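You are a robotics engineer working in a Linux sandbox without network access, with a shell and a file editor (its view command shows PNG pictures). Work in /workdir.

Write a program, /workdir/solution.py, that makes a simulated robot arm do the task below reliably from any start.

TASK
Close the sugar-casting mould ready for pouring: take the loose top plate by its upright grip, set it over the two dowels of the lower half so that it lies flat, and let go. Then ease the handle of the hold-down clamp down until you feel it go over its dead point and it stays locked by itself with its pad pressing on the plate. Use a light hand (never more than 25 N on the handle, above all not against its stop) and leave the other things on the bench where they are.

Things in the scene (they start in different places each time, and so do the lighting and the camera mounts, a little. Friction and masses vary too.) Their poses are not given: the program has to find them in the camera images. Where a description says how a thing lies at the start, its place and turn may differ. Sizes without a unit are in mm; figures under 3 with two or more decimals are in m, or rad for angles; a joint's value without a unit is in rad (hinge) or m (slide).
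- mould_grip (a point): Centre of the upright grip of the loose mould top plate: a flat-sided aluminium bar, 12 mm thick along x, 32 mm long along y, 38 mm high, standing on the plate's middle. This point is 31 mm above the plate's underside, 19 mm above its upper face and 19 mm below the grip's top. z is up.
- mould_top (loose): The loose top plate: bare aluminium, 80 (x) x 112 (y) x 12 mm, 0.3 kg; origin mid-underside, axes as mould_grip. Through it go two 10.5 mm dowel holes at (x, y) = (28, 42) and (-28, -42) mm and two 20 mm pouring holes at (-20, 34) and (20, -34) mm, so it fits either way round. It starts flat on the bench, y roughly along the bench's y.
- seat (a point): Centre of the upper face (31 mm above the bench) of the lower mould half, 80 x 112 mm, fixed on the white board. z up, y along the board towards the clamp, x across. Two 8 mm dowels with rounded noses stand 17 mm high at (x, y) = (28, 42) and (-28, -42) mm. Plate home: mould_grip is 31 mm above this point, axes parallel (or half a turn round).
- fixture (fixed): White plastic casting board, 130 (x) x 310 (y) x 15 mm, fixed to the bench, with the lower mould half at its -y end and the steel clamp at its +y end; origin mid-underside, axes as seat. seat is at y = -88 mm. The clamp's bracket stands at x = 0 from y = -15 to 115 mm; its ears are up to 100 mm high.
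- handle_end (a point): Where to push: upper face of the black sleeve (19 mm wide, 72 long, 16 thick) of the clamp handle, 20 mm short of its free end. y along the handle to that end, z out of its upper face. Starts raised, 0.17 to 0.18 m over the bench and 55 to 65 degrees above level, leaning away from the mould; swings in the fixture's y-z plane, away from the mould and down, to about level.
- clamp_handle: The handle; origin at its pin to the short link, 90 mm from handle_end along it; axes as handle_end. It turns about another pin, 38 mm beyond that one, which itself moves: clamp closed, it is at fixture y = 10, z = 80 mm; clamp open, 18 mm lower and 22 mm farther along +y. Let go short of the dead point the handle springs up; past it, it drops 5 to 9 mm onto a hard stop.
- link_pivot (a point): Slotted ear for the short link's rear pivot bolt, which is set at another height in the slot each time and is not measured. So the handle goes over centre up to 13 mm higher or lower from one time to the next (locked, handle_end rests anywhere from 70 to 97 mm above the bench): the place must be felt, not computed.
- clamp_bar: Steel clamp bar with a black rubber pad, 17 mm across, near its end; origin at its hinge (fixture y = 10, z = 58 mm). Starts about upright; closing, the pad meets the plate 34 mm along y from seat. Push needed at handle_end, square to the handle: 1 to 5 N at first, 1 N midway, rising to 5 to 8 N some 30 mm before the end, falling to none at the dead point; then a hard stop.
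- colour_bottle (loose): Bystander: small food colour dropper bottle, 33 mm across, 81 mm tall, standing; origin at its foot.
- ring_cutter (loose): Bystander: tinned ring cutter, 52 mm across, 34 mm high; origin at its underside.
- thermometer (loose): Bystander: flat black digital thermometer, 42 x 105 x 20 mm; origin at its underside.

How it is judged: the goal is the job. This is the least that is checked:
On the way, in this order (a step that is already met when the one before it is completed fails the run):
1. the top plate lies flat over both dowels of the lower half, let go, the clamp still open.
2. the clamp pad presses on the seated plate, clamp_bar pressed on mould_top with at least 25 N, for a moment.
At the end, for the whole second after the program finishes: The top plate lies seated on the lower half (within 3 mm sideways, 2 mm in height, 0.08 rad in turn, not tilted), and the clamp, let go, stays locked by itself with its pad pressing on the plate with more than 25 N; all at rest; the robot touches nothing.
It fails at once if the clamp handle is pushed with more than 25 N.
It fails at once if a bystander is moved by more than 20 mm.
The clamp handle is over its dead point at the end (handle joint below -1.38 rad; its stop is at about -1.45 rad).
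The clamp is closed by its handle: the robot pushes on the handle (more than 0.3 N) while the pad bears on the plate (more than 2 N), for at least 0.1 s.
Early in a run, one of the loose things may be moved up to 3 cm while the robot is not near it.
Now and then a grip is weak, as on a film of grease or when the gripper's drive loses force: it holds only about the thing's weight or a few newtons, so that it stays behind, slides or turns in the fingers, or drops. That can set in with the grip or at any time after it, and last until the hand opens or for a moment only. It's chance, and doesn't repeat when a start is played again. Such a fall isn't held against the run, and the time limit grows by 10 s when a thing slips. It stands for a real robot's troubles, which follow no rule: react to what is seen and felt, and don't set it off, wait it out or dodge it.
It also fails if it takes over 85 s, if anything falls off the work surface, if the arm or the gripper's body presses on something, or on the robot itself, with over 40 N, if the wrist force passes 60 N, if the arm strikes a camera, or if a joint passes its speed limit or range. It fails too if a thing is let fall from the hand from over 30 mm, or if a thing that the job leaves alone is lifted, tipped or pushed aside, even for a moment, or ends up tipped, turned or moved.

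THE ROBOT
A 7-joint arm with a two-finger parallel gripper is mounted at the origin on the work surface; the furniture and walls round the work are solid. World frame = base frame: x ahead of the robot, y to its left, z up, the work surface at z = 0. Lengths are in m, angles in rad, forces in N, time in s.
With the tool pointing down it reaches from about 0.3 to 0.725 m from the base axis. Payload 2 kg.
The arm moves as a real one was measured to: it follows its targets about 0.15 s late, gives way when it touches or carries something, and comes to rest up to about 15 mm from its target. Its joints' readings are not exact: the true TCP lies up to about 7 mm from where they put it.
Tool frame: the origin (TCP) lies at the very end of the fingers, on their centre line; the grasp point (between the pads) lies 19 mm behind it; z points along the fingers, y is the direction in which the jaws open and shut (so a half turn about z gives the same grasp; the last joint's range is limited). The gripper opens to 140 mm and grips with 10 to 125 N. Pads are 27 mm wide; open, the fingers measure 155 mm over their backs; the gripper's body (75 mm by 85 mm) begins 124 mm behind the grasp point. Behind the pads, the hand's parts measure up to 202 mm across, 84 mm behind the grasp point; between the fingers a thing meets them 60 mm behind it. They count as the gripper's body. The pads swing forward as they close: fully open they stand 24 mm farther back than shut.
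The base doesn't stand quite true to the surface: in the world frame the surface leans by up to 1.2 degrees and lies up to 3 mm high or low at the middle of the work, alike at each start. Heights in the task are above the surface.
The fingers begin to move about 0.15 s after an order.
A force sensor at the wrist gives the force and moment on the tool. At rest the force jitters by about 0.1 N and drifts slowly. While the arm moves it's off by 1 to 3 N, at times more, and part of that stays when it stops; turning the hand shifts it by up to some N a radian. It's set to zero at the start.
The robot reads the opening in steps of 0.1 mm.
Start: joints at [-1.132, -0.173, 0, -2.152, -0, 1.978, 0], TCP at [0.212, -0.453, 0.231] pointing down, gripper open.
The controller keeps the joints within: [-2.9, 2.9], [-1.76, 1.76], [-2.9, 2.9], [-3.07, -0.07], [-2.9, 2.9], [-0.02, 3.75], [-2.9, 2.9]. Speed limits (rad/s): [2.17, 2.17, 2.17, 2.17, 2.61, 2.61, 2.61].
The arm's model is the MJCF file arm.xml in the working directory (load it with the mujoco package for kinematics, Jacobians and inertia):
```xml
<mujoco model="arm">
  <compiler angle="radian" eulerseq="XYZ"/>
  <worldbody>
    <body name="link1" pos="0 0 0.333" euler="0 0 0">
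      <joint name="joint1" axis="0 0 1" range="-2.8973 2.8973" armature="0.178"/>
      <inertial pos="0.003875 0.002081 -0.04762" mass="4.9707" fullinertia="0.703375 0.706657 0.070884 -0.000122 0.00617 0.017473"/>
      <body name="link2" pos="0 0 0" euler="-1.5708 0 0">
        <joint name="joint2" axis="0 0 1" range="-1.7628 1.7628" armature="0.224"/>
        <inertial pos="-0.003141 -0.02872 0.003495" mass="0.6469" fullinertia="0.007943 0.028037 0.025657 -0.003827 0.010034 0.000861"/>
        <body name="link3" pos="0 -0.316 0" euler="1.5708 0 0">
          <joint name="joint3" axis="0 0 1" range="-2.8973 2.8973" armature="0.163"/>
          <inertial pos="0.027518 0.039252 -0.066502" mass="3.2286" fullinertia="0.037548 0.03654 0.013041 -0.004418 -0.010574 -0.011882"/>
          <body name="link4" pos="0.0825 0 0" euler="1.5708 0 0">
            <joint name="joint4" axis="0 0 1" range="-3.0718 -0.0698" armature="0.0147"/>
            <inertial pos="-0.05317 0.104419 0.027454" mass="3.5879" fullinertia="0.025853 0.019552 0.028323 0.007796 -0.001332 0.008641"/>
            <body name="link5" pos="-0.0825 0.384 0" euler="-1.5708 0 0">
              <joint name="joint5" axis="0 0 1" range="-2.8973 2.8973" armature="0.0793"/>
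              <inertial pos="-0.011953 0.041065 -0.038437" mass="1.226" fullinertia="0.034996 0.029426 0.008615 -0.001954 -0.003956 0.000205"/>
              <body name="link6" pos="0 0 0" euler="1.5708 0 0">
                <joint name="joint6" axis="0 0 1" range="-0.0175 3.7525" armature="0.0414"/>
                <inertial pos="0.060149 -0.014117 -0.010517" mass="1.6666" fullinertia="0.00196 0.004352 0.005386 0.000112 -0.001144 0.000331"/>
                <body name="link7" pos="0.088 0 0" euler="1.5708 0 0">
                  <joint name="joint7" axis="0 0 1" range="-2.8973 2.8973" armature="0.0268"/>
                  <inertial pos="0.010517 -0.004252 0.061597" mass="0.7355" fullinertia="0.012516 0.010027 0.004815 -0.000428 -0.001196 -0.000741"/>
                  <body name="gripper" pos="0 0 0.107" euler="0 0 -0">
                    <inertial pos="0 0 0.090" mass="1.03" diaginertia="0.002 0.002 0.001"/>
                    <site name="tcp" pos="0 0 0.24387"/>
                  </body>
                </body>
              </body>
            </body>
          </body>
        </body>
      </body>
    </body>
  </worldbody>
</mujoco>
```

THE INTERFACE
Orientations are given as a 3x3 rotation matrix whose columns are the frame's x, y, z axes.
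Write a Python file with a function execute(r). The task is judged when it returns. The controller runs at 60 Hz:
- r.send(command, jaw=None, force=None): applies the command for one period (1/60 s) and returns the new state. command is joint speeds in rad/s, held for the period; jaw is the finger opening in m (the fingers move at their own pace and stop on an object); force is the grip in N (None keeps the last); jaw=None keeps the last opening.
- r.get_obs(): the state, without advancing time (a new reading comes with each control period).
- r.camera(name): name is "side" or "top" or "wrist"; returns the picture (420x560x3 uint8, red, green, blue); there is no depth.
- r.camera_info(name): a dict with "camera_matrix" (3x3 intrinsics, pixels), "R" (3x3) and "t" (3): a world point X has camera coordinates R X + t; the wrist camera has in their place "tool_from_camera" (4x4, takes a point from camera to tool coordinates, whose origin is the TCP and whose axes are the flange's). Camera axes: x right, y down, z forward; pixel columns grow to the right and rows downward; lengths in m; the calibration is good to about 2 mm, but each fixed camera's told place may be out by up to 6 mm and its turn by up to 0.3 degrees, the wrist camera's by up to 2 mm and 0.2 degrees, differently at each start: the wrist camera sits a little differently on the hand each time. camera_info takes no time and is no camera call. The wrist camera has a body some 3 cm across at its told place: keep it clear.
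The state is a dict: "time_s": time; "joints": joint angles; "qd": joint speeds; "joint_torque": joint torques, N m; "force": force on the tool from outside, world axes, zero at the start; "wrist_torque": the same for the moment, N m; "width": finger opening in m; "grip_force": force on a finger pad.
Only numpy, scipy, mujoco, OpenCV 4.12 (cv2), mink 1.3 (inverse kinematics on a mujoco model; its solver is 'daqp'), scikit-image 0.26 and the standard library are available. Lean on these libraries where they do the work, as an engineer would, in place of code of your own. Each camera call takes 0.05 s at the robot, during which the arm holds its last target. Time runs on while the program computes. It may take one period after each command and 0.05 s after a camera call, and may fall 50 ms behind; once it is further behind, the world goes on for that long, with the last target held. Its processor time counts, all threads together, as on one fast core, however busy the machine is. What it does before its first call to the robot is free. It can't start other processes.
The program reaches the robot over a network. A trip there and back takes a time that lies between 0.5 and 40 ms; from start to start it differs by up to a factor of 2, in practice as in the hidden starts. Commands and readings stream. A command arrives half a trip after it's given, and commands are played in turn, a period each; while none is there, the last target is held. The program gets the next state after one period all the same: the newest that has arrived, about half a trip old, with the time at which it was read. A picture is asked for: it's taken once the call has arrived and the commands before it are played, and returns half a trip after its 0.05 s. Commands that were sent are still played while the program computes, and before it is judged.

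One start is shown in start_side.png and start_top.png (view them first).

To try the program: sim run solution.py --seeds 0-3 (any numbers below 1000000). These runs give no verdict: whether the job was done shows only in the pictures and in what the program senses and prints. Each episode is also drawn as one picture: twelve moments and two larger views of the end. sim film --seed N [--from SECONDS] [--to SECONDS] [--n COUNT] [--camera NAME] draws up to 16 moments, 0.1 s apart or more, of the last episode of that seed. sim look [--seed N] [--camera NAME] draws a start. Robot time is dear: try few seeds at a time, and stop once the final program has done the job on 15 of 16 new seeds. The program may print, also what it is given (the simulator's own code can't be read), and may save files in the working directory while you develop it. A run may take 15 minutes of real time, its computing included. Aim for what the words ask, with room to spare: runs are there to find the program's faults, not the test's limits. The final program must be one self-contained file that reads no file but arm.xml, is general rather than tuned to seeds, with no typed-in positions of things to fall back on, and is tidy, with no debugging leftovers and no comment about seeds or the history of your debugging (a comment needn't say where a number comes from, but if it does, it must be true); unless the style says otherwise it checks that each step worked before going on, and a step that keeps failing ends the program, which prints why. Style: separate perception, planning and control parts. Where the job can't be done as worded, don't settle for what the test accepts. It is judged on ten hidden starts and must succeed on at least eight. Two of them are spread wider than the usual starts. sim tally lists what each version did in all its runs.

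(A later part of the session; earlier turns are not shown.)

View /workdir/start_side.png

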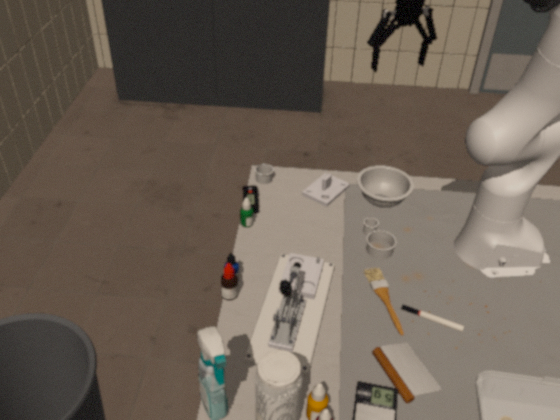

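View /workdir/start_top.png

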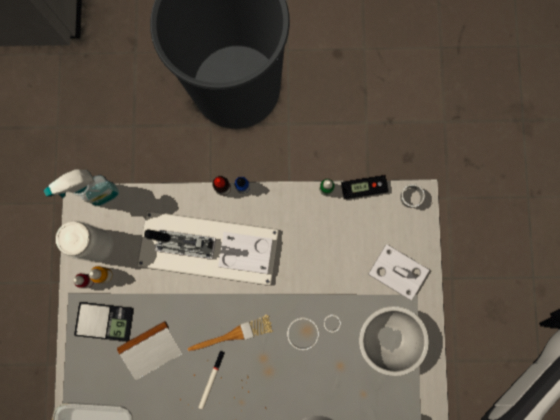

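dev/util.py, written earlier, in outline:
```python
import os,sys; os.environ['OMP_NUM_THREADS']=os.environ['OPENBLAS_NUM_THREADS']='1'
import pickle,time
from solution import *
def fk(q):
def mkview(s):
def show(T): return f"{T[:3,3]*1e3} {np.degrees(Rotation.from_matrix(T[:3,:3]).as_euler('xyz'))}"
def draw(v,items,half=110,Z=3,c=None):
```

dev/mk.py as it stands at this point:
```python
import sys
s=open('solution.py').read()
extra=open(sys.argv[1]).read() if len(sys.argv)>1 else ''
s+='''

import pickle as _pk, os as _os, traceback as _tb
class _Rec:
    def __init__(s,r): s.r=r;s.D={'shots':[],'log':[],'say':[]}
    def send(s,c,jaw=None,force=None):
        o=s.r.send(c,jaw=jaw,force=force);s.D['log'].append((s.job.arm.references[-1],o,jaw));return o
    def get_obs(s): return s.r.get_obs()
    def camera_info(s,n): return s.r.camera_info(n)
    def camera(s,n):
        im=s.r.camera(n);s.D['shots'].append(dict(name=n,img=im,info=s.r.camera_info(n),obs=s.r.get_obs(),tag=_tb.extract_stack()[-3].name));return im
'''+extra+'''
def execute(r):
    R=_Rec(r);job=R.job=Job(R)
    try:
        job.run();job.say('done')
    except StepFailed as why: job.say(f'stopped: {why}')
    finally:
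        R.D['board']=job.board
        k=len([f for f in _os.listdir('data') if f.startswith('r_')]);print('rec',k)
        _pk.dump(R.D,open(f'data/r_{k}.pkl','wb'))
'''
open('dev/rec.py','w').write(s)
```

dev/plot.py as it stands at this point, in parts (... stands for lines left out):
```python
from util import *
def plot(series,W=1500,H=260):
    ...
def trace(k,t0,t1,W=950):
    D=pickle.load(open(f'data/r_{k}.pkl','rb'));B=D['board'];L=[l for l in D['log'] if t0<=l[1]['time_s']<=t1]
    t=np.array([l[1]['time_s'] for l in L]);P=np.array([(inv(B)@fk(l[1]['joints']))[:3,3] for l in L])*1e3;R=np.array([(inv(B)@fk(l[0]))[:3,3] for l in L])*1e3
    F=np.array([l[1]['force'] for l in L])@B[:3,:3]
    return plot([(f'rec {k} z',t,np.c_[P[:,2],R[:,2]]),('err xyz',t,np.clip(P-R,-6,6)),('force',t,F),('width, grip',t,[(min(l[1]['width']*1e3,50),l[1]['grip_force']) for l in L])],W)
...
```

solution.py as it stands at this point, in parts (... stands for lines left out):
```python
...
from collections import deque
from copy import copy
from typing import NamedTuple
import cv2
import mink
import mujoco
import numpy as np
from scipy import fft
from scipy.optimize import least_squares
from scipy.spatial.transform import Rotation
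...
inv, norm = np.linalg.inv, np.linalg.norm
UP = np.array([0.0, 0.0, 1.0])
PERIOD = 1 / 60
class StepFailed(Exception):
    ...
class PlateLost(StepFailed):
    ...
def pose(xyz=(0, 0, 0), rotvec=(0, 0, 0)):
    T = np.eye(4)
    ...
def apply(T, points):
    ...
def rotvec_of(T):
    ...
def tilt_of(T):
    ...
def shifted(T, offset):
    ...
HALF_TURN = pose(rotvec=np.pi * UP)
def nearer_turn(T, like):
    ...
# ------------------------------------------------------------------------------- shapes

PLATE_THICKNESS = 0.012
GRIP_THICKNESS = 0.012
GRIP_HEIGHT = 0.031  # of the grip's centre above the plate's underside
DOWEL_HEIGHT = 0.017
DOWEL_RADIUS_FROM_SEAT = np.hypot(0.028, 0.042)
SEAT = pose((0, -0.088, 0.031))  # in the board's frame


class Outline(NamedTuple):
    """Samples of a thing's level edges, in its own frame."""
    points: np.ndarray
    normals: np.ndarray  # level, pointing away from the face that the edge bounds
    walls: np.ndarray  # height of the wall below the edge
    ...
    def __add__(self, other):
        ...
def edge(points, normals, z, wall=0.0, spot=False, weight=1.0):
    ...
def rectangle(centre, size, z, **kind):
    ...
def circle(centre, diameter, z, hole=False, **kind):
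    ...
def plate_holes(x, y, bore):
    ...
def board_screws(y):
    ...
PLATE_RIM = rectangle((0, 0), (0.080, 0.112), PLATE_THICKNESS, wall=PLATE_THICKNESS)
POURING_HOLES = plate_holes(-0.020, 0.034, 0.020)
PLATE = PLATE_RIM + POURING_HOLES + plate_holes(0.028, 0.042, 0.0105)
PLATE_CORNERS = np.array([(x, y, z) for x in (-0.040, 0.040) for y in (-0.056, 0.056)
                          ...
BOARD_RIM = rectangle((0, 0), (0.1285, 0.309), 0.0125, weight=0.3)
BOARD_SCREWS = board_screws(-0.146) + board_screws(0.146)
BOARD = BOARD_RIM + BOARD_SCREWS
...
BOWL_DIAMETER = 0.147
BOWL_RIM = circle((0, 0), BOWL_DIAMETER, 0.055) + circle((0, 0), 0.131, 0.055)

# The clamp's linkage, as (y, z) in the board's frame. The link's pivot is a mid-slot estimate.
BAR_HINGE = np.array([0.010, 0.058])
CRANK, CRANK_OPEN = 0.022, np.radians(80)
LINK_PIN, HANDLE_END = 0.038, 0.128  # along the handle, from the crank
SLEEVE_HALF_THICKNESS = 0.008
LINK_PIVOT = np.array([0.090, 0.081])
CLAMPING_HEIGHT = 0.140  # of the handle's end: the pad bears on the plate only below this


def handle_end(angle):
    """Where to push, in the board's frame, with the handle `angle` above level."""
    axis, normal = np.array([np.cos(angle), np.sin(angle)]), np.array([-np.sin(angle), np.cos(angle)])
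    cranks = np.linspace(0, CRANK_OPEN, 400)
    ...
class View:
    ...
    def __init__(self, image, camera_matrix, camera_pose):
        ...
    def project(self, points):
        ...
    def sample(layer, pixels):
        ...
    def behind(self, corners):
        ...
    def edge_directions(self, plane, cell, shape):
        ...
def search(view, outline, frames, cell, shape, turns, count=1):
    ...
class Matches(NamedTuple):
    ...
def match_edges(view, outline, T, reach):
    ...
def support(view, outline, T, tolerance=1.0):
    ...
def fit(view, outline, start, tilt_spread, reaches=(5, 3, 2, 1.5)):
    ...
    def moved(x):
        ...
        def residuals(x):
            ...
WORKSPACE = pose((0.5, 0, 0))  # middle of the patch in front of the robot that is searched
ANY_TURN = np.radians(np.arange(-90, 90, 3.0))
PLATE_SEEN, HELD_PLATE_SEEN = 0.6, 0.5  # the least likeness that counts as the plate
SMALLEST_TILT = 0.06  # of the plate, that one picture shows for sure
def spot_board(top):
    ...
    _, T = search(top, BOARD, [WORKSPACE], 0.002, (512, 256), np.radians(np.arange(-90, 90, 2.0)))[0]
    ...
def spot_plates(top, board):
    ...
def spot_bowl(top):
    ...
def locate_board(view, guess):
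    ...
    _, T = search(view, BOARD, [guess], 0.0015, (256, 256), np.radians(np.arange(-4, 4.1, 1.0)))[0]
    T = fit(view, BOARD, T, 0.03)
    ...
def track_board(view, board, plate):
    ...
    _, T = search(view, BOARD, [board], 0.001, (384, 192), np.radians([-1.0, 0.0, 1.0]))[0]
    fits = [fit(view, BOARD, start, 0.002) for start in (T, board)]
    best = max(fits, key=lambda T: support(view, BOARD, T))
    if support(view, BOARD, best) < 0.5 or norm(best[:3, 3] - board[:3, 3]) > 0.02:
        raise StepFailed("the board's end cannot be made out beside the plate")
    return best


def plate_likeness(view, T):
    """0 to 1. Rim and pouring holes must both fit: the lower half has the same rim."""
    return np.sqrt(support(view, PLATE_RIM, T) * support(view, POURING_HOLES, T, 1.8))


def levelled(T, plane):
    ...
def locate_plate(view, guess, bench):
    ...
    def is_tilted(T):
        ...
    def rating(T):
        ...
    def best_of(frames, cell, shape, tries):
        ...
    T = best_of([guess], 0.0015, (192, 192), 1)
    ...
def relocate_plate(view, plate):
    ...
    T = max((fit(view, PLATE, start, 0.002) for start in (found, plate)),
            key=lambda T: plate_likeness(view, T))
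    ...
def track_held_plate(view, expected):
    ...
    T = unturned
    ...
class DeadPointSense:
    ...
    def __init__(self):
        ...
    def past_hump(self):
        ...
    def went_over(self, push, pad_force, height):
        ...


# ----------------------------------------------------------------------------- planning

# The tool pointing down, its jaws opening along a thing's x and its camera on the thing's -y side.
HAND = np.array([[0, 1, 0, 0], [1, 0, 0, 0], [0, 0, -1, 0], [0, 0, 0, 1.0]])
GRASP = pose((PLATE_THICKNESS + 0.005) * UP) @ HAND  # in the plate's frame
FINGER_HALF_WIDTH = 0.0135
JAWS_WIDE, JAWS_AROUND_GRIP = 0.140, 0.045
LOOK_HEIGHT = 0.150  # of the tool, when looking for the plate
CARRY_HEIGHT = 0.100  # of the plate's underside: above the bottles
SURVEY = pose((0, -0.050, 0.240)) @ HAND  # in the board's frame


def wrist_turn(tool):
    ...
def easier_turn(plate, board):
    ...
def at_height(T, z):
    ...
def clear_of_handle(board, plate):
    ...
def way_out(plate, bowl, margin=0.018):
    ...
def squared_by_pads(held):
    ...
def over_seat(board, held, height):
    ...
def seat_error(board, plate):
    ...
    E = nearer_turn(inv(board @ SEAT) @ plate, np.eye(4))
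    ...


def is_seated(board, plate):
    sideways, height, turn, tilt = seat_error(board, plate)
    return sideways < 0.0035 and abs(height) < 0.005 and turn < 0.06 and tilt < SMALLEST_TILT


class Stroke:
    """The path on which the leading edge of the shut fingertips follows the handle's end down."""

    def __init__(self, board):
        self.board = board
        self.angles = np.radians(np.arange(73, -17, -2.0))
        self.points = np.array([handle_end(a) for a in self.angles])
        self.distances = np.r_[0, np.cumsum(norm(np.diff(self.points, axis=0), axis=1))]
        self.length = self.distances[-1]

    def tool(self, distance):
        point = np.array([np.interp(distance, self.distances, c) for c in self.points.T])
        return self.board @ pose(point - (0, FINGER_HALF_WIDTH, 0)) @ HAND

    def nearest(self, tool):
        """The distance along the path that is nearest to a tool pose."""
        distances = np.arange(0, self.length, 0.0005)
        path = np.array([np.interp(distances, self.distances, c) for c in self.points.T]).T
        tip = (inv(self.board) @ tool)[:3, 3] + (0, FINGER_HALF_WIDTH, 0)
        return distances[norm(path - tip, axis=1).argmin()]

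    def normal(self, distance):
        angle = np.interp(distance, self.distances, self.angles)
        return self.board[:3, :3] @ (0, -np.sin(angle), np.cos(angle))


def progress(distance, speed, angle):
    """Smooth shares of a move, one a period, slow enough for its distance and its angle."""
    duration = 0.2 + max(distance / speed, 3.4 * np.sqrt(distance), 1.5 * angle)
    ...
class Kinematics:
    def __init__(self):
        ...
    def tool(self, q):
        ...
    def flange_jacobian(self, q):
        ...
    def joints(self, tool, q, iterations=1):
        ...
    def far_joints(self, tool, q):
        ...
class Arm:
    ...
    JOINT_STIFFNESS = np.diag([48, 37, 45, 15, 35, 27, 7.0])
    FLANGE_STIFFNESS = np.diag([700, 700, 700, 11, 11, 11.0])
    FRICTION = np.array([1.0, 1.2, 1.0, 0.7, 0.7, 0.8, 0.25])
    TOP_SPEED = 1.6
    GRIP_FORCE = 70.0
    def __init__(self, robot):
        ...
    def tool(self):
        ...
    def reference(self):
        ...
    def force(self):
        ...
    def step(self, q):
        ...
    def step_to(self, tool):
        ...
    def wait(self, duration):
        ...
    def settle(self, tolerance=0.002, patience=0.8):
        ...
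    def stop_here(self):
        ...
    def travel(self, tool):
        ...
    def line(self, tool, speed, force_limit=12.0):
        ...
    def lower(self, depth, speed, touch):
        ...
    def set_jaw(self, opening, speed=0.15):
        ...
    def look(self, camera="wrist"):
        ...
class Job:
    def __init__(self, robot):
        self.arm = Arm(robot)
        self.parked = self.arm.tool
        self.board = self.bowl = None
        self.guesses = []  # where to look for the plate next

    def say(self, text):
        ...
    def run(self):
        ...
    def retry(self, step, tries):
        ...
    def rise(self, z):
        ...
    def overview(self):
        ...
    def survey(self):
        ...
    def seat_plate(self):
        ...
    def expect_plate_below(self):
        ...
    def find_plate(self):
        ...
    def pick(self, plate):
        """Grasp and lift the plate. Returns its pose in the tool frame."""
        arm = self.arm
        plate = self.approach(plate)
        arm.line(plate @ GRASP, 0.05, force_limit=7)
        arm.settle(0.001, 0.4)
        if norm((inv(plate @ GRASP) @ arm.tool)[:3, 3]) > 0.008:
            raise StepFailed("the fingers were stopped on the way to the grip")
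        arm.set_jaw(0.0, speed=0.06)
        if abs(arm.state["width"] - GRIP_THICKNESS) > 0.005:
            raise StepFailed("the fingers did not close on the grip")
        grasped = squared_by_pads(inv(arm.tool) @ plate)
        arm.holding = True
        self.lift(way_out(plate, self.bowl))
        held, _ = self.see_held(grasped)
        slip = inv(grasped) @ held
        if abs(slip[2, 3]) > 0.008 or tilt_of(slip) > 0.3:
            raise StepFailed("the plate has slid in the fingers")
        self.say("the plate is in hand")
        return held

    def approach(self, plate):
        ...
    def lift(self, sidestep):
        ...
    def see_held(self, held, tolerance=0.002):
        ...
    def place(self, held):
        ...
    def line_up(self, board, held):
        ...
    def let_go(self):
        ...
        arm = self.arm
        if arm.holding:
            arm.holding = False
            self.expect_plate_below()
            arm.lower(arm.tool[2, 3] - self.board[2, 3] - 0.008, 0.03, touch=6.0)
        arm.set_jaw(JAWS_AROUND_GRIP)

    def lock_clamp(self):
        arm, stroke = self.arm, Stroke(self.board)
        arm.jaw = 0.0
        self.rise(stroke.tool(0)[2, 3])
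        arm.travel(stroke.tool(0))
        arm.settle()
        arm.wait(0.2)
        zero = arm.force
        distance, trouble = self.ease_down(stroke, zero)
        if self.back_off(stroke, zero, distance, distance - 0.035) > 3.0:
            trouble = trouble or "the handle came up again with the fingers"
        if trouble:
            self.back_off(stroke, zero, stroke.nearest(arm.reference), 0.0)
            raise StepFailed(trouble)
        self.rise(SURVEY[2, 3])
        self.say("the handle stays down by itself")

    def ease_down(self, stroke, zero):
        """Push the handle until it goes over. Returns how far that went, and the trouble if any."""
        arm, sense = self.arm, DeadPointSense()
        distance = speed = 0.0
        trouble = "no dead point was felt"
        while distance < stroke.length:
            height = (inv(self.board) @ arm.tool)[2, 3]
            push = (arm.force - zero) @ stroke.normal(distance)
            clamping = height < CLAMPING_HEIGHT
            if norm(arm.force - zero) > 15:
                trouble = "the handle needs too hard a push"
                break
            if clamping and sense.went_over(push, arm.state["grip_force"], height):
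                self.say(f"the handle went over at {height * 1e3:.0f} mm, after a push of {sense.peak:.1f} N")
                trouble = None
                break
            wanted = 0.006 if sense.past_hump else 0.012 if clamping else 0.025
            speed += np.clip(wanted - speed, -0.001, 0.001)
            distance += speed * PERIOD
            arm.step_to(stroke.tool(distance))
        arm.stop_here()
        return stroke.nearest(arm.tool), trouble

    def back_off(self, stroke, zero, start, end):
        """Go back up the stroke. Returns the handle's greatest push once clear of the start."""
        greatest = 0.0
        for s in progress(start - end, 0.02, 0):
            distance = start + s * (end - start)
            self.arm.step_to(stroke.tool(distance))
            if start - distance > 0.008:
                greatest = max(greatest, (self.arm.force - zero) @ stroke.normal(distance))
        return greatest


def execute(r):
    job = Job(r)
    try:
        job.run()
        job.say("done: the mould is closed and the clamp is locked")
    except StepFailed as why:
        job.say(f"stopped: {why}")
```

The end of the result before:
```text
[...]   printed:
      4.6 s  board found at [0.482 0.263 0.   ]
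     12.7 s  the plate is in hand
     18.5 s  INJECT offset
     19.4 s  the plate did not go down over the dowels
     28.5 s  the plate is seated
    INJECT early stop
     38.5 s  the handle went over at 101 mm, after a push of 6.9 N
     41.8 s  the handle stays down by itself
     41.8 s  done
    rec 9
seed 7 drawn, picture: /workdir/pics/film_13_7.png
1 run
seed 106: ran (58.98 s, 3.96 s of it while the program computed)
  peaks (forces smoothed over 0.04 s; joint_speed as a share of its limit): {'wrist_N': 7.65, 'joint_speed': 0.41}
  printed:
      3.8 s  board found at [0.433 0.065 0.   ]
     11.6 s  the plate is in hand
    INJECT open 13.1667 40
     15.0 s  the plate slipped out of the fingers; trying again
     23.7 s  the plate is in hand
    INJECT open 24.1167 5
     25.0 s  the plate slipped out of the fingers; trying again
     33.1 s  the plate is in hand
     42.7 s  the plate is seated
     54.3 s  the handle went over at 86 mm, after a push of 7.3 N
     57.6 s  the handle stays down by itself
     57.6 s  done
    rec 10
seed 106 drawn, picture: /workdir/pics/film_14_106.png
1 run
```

```bash
cd /workdir; python dev/plot.py 9 17 27 9 34 41.5
```

View /workdir/data/m.png

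View /workdir/pics/film_13_7.png

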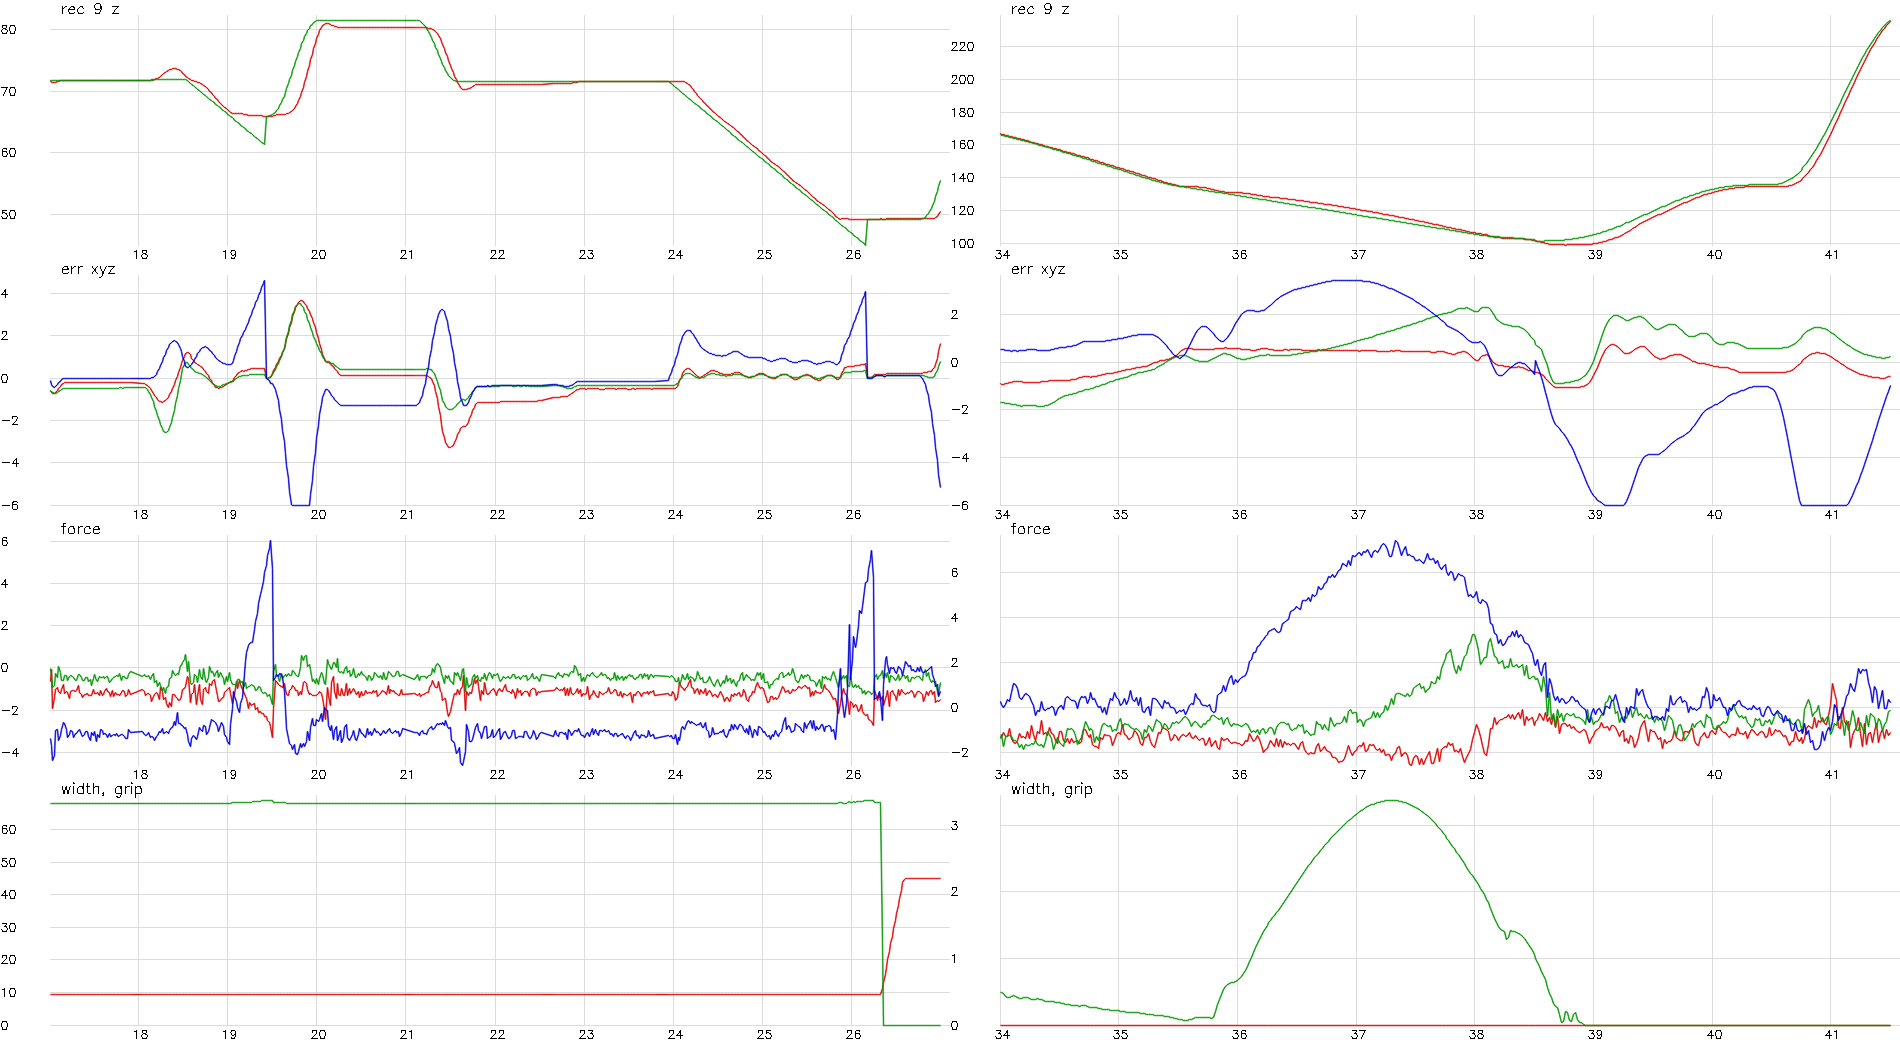

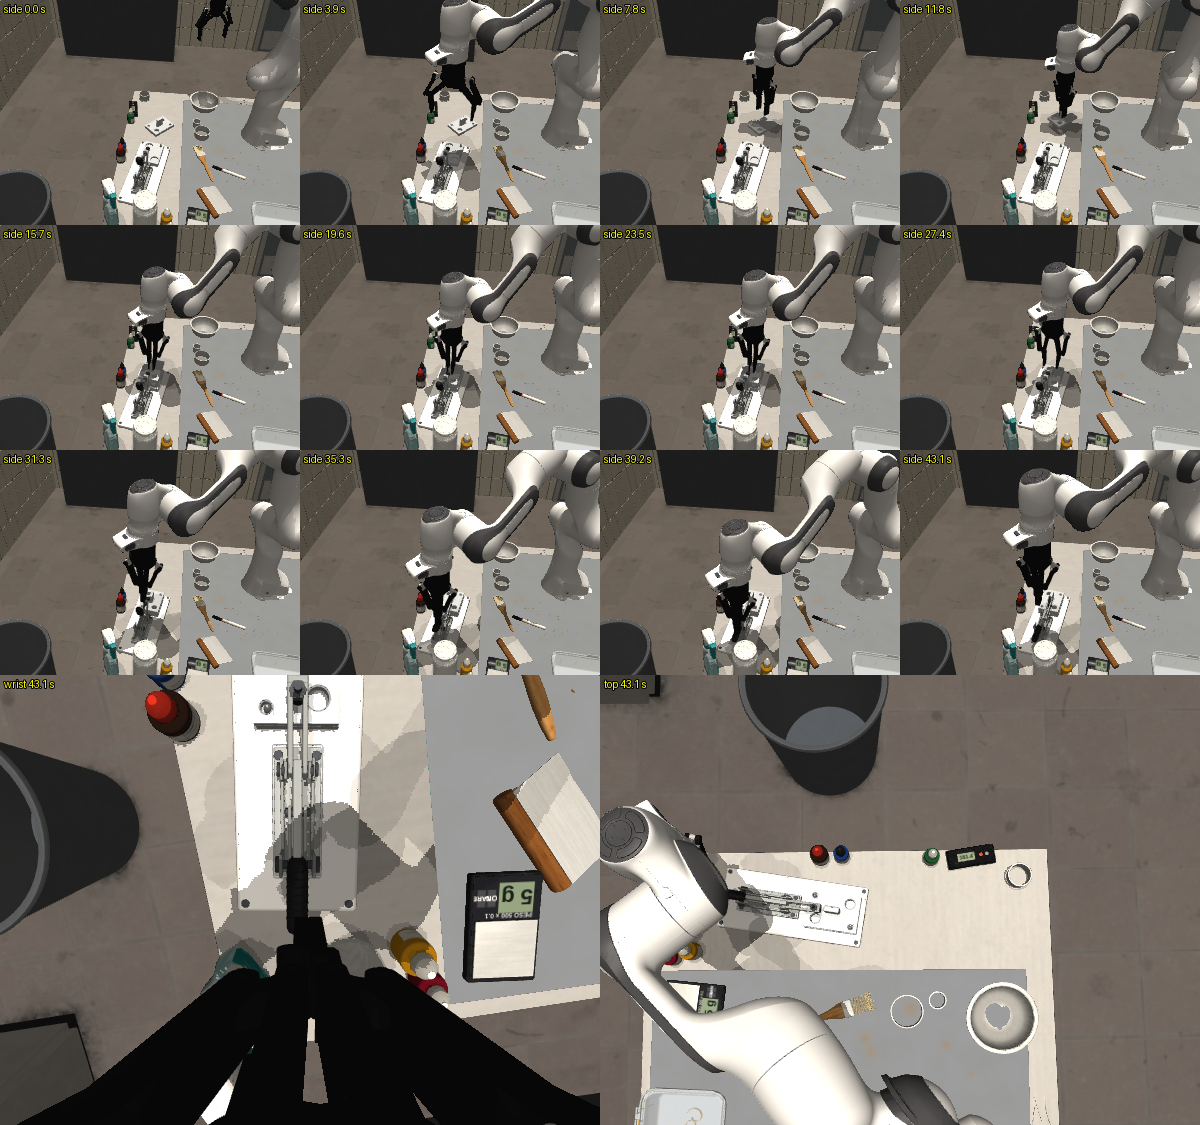

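```bash
cd /workdir; cat > dev/x.py <<'E'
_wo=DeadPointSense.went_over;_n=[0]
def _w(self,push,pad,h):
    r=_wo(self,push,pad,h)
    if _n[0]==0 and self.peak>5 and push<self.peak-.8: _n[0]=1;print('INJECT early stop');return True
    return r
DeadPointSense.went_over=_w
_bo=Job.back_off
def _b(self,*a):
    if a[-1]>0: self.arm.wait(.2);self.arm.look()
    g=_bo(self,*a);print('follow',g);return g
Job.back_off=_b
_ed=Job.ease_down
def _e(self,*a): self.arm.look();return _ed(self,*a)
Job.ease_down=_e
E
python dev/mk.py dev/x.py; sim run dev/rec.py --seeds 9; cat > dev/t11.py <<'E'
from util import *
D=pickle.load(open('data/r_11.pkl','rb'));B=D['board'];ims=[]
for s in D['shots'][-4:]:
    v=mkview(s);tool=fk(s['obs']['joints']);T=fit(v,BOARD,B,.002,(8,5,3,2));print(show(inv(T)@tool),show(inv(B)@tool),support(v,BOARD,T))
    im=(255*(s['img'][...,::-1]/255)**.45).astype(np.uint8);im=cv2.resize(im[60:360,130:430],None,fx=3,fy=3,interpolation=cv2.INTER_CUBIC);ims.append(im)
tile(ims,2)
E
python dev/t11.py
```

View /workdir/data/m.png

```text
seed 9: ran (54.61 s, 1.99 s of it while the program computed)
  peaks (forces smoothed over 0.04 s; joint_speed as a share of its limit): {'wrist_N': 6.17, 'joint_speed': 0.41}
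  printed:
      4.7 s  board found at [ 0.468  0.167 -0.001]
     12.7 s  the plate is in hand
     22.0 s  the plate is seated
    INJECT early stop
     32.7 s  the handle went over at 91 mm, after a push of 5.9 N
    follow 5.070493627612398
    follow 0.17174546194984935
     40.2 s  the handle came up again with the fingers; trying again
     49.6 s  the handle went over at 82 mm, after a push of 6.4 N
    follow 0.3939109652190023
     53.2 s  the handle stays down by itself
     53.2 s  done
    rec 11
seed 9 drawn, picture: /workdir/pics/film_15_9.png
1 run
[ -0.92  50.45 178.9 ] [179.98   0.04  89.99] [  0.24  47.29 186.39] [179.98   0.04  89.93] 0.7062391681109184
[ -3.19 121.71  86.63] [179.99   0.01  90.  ] [ -0.02 124.6   90.36] [179.99  -0.03  90.01] 0.8672168042010502
[ -0.76  47.12 178.94] [179.98  -0.07  90.07] [  0.47  48.72 186.4 ] [179.98  -0.07  89.94] 0.6742957746478873
[ -3.89 121.5   77.49] [-179.86    0.07   89.95] [ -0.74 124.65  81.23] [-179.86    0.03   90.02] 0.8620949510173325
```

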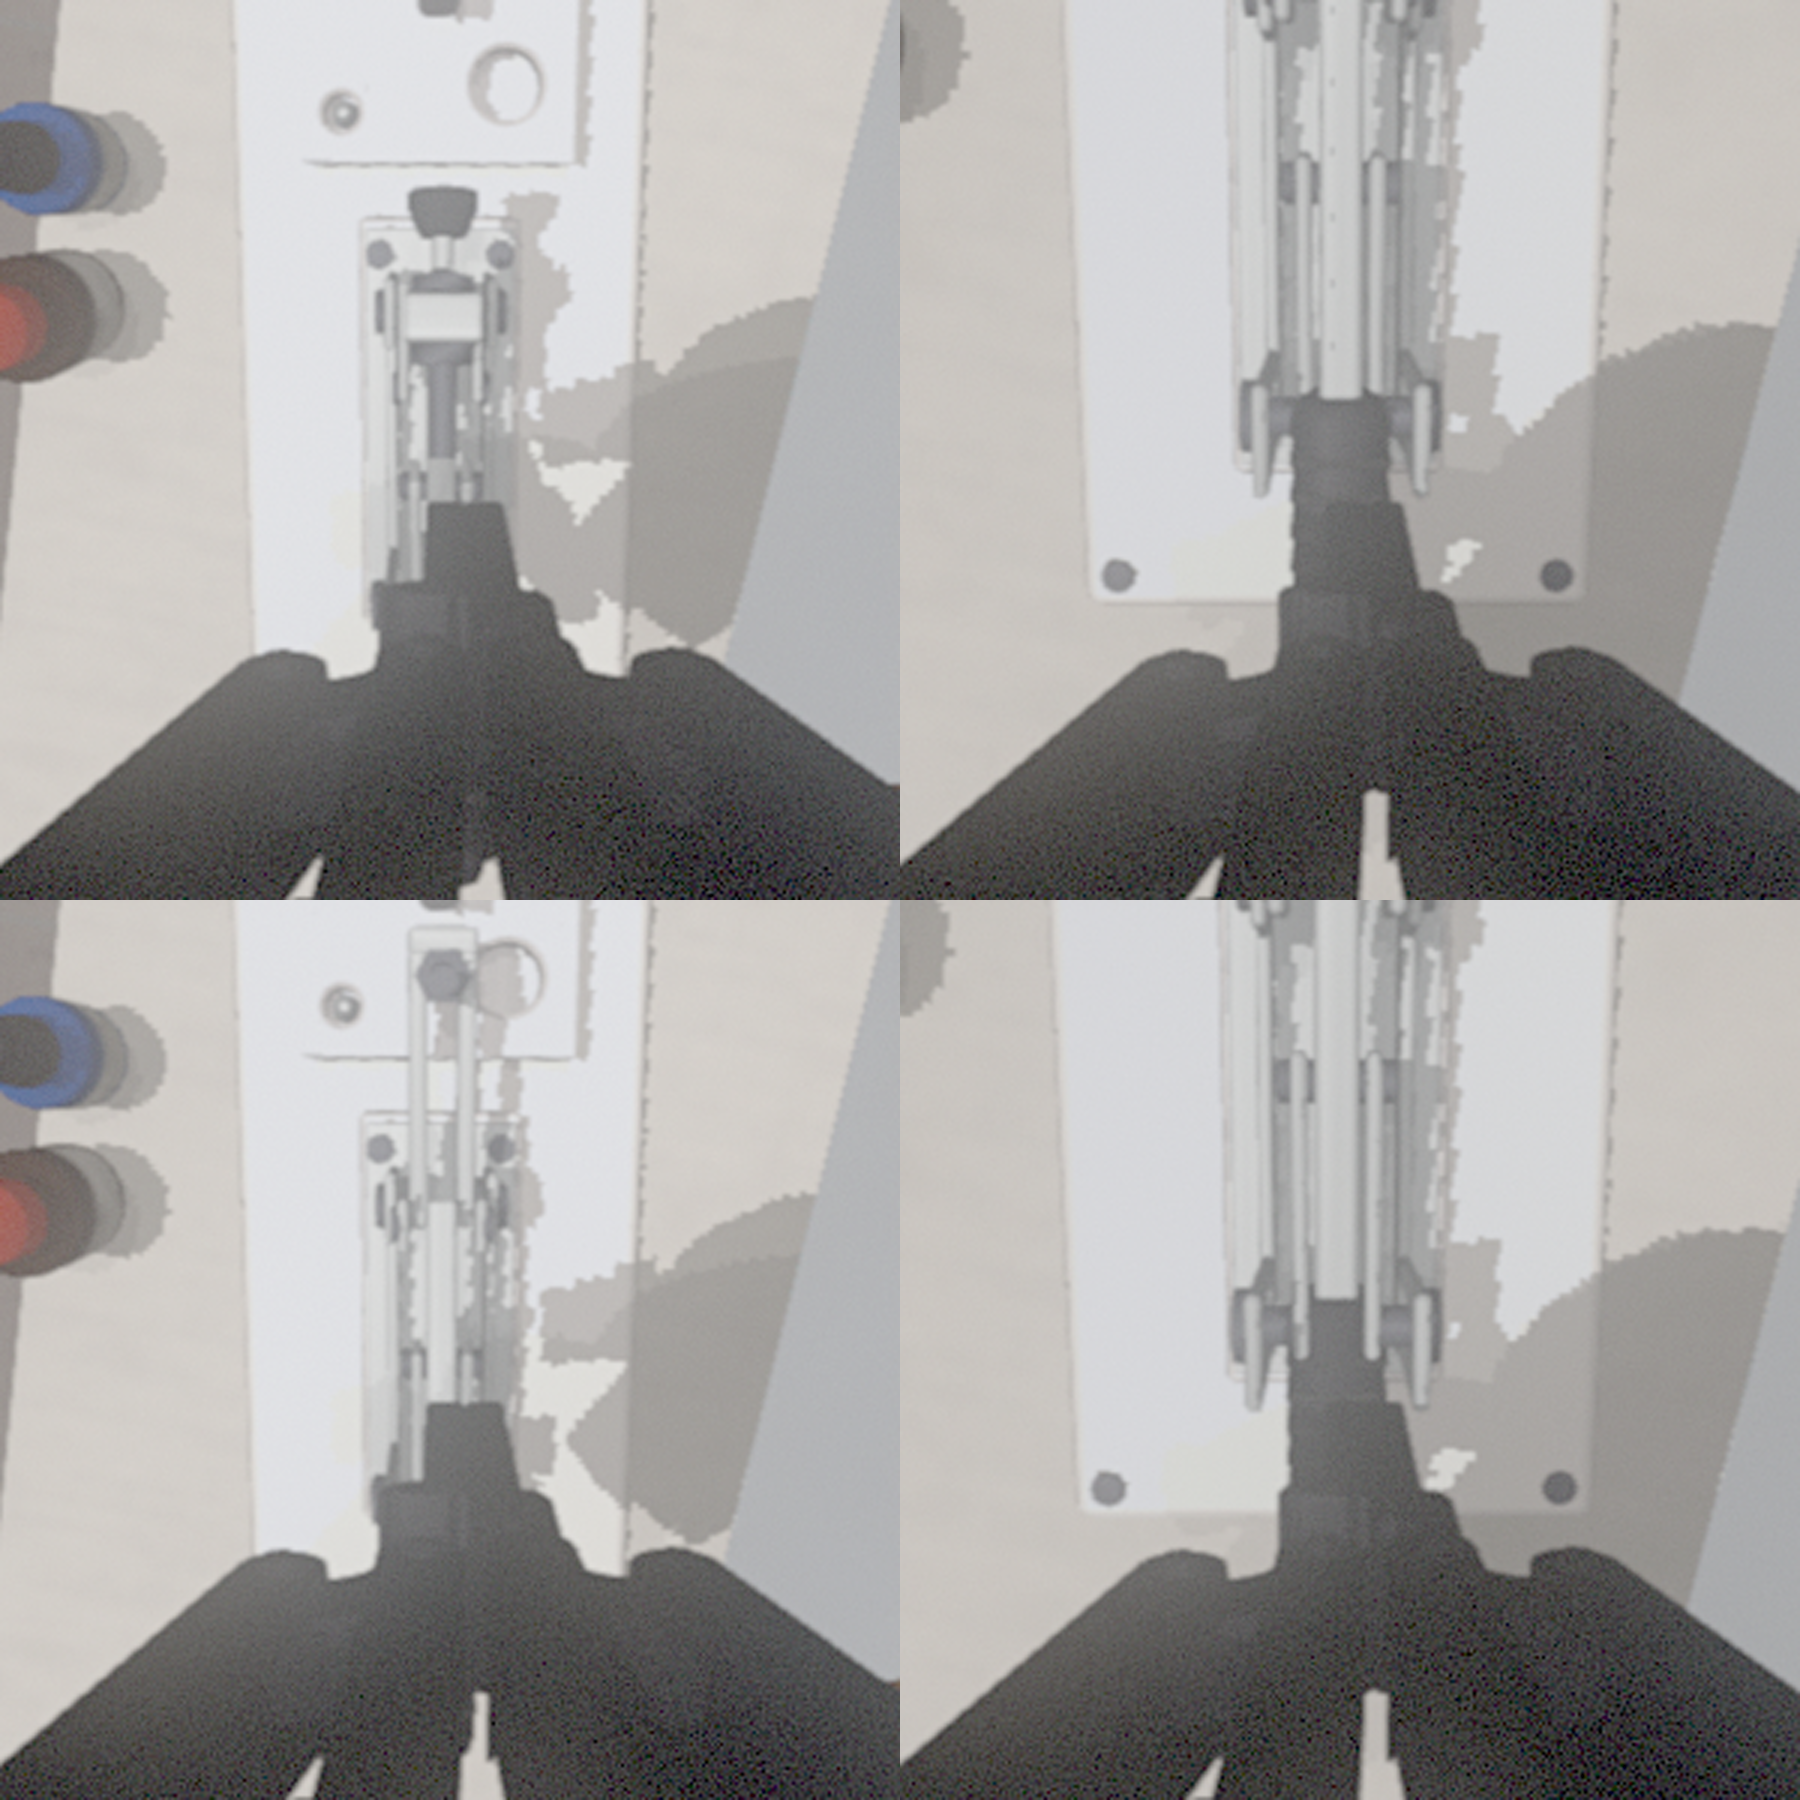

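```bash
cd /workdir; python - <<'E'
exec(open('dev/ed.py').read())
rep('''def plate_likeness(''','''def track_clamp_end(view, board):
    """The board's pose, shifted in its plane to where its clamp end shows; unchanged if in doubt."""
    T = fit(view, BOARD, board, 0.002, (10, 6, 3, 2))
    shift = (inv(board) @ T @ BOARD_END)[:3, 3] - BOARD_END[:3, 3]
    if support(view, BOARD, T) < 0.5 or norm(shift[:2]) > 0.012:
        return board
    return board @ pose((*shift[:2], 0))


def plate_likeness(''')
rep("SEAT = pose((0, -0.088, 0.031))  # in the board's frame\n","SEAT, BOARD_END = pose((0, -0.088, 0.031)), pose((0, 0.155, 0.015))  # in the board's frame\n")
rep("CLAMPING_HEIGHT = 0.140","CLAMPING_HEIGHT = 0.145")
cut("class Stroke:","    def normal(",'''class Stroke:
    """The path on which the leading edge of the shut fingertips follows the handle's end down.

    `jaw_offset` is where the wrist camera sees the middle of the jaws, along the tool's y.
    """

    def __init__(self, board, jaw_offset):
        self.board = board
        self.angles = np.radians(np.arange(73, -17, -2.0))
        ends = np.array([handle_end(a) for a in self.angles])
        self.points = ends - (jaw_offset, FINGER_SETBACK, 0)
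        self.distances = np.r_[0, np.cumsum(norm(np.diff(ends, axis=0), axis=1))]
        self.midway = self.distances[np.argmax(ends[:, 2] < CLAMPING_HEIGHT)]
        self.length = self.distances[-1]

    def tool(self, distance):
        return self.board @ pose([np.interp(distance, self.distances, c) for c in self.points.T]) @ HAND

    def nearest(self, tool):
        """The distance along the path at which it is as high as a tool pose."""
        return np.interp(-(inv(self.board) @ tool)[2, 3], -self.points[:, 2], self.distances)

''')
rep("FINGER_HALF_WIDTH = 0.0135\n","FINGER_SETBACK = 0.010  # of the TCP from the handle's end: the 27 mm wide tips clear the bracket\nHANDLE_FORCE_LIMIT = 15.0\n")
rep("        self.guesses = []  # where","        self.jaw_offset = 0.0  # see Stroke\n        self.guesses = []  # where")
rep('''        self.say("the plate is in hand")''','''        self.jaw_offset = apply(held, GRIP_HEIGHT * UP)[1]
        self.say("the plate is in hand")''')
cut("    def lock_clamp","def execute",'''    def lock_clamp(self):
        arm, stroke = self.arm, Stroke(self.board, self.jaw_offset)
        arm.jaw = 0.0
        self.rise(stroke.tool(0)[2, 3])
        arm.travel(stroke.tool(0))
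        arm.settle()
        arm.wait(0.2)
        zero = arm.force
        try:
            self.follow(stroke, zero, 0.0, stroke.midway, 0.02)
            # The handle is all but free here: centre the fingertips on it before the load builds.
            arm.settle()
            stroke = Stroke(track_clamp_end(arm.look(), self.board), self.jaw_offset)
            arm.line(stroke.tool(stroke.midway), 0.02)
            self.ease_over(stroke, zero)
            if self.follow(stroke, zero, stroke.nearest(arm.tool), stroke.midway, 0.025) > 2.5:
                raise StepFailed("the handle came up again with the fingers")
        finally:
            self.rise(SURVEY[2, 3])
        self.say("the handle stays down by itself")

    def push(self, stroke, zero, distance):
        """One period towards a place on the stroke. Returns the push square to the handle."""
        arm = self.arm
        arm.step_to(stroke.tool(distance))
        if norm(arm.force - zero) > HANDLE_FORCE_LIMIT:
            arm.stop_here()
            raise StepFailed("the handle needs too hard a push")
        return (arm.force - zero) @ stroke.normal(distance)

    def follow(self, stroke, zero, start, end, speed):
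        """Move along the stroke. Returns the greatest push after the first few millimetres."""
        distances = start + (end - start) * progress(abs(end - start), speed, 0)
        pushes = np.array([self.push(stroke, zero, distance) for distance in distances])
        return pushes[np.abs(distances - start) > 0.008].max(initial=0.0)

    def ease_over(self, stroke, zero):
        """Push on slowly from midway, and stop as soon as the handle is felt to go over."""
        arm, sense = self.arm, DeadPointSense()
        distance, speed = stroke.midway, 0.0
        while distance < stroke.length:
            speed += np.clip((0.006 if sense.past_hump else 0.012) - speed, -0.001, 0.001)
            distance += speed * PERIOD
            push = self.push(stroke, zero, distance)
            height = (inv(self.board) @ arm.tool)[2, 3]
            if sense.went_over(push, arm.state["grip_force"], height):
                arm.stop_here()
                self.say(f"the handle went over at {height * 1e3:.0f} mm, after a push of {sense.peak:.1f} N")
                return
        raise StepFailed("no dead point was felt")


''')
save()
E
cat > dev/x.py <<'E'
_eo=Job.ease_over
def _e(self,*a): _eo(self,*a);self.arm.look()
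Job.ease_over=_e
E
python dev/mk.py dev/x.py; sim run dev/rec.py --seeds 8,104; cat > dev/t11.py <<'E'
from util import *
ims=[]
for k in (12,13):
  D=pickle.load(open(f'data/r_{k}.pkl','rb'));B=D['board']
  for s in D['shots'][-2:]:
    v=mkview(s);tool=fk(s['obs']['joints']);T=fit(v,BOARD,B,.002,(10,6,3,2));print(show(inv(T)@tool),show(inv(B)@track_clamp_end(v,B)),support(v,BOARD,T))
    im=(255*(s['img'][...,::-1]/255)**.45).astype(np.uint8);im=cv2.resize(im[110:310,180:380],None,fx=2.5,fy=2.5,interpolation=cv2.INTER_CUBIC);ims.append(im)
tile(ims,4,'data/m2.png')
E
python dev/t11.py; python dev/plot.py 12 25 45 13 25 45
```

View /workdir/data/m2.png

View /workdir/data/m.png

```text
seed 8: ran (40.09 s, 1.44 s of it while the program computed)
  peaks (forces smoothed over 0.04 s; joint_speed as a share of its limit): {'wrist_N': 6.29, 'joint_speed': 0.44}
  printed:
      4.3 s  board found at [0.409 0.188 0.   ]
     12.3 s  the plate is in hand
     21.6 s  the plate is seated
     34.8 s  the handle went over at 83 mm, after a push of 6.4 N
     38.8 s  the handle stays down by itself
     38.8 s  done
    rec 12
seed 104: ran (39.96 s, 1.43 s of it while the program computed)
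  peaks (forces smoothed over 0.04 s; joint_speed as a share of its limit): {'wrist_N': 7.05, 'joint_speed': 0.46}
  printed:
      4.7 s  board found at [0.411 0.253 0.   ]
     12.8 s  the plate is in hand
     22.4 s  the plate is seated
     35.0 s  the handle went over at 93 mm, after a push of 7.1 N
     38.6 s  the handle stays down by itself
     38.6 s  done
    rec 13
seed 8 drawn, picture: /workdir/pics/film_17_8.png
seed 104 drawn, picture: /workdir/pics/film_17_104.png
2 run
[ -2.76 115.4  141.07] [-179.98    0.04   90.13] [3.54 1.38 0.  ] [ 0.  0. -0.] 0.8510791366906476
[ -0.17 126.3   78.62] [-179.83    0.05   89.97] [3.01 3.1  0.  ] [ 0.  0. -0.] 0.8698683191324557
[ -2.03 115.78 142.12] [179.99   0.02  90.24] [2.78 1.4  0.  ] [-0.  0. -0.] 0.926056338028169
[ -0.18 125.01  90.41] [-179.76    0.25   90.08] [1.96 2.46 0.  ] [-0.  0. -0.] 0.9351713859910582
```

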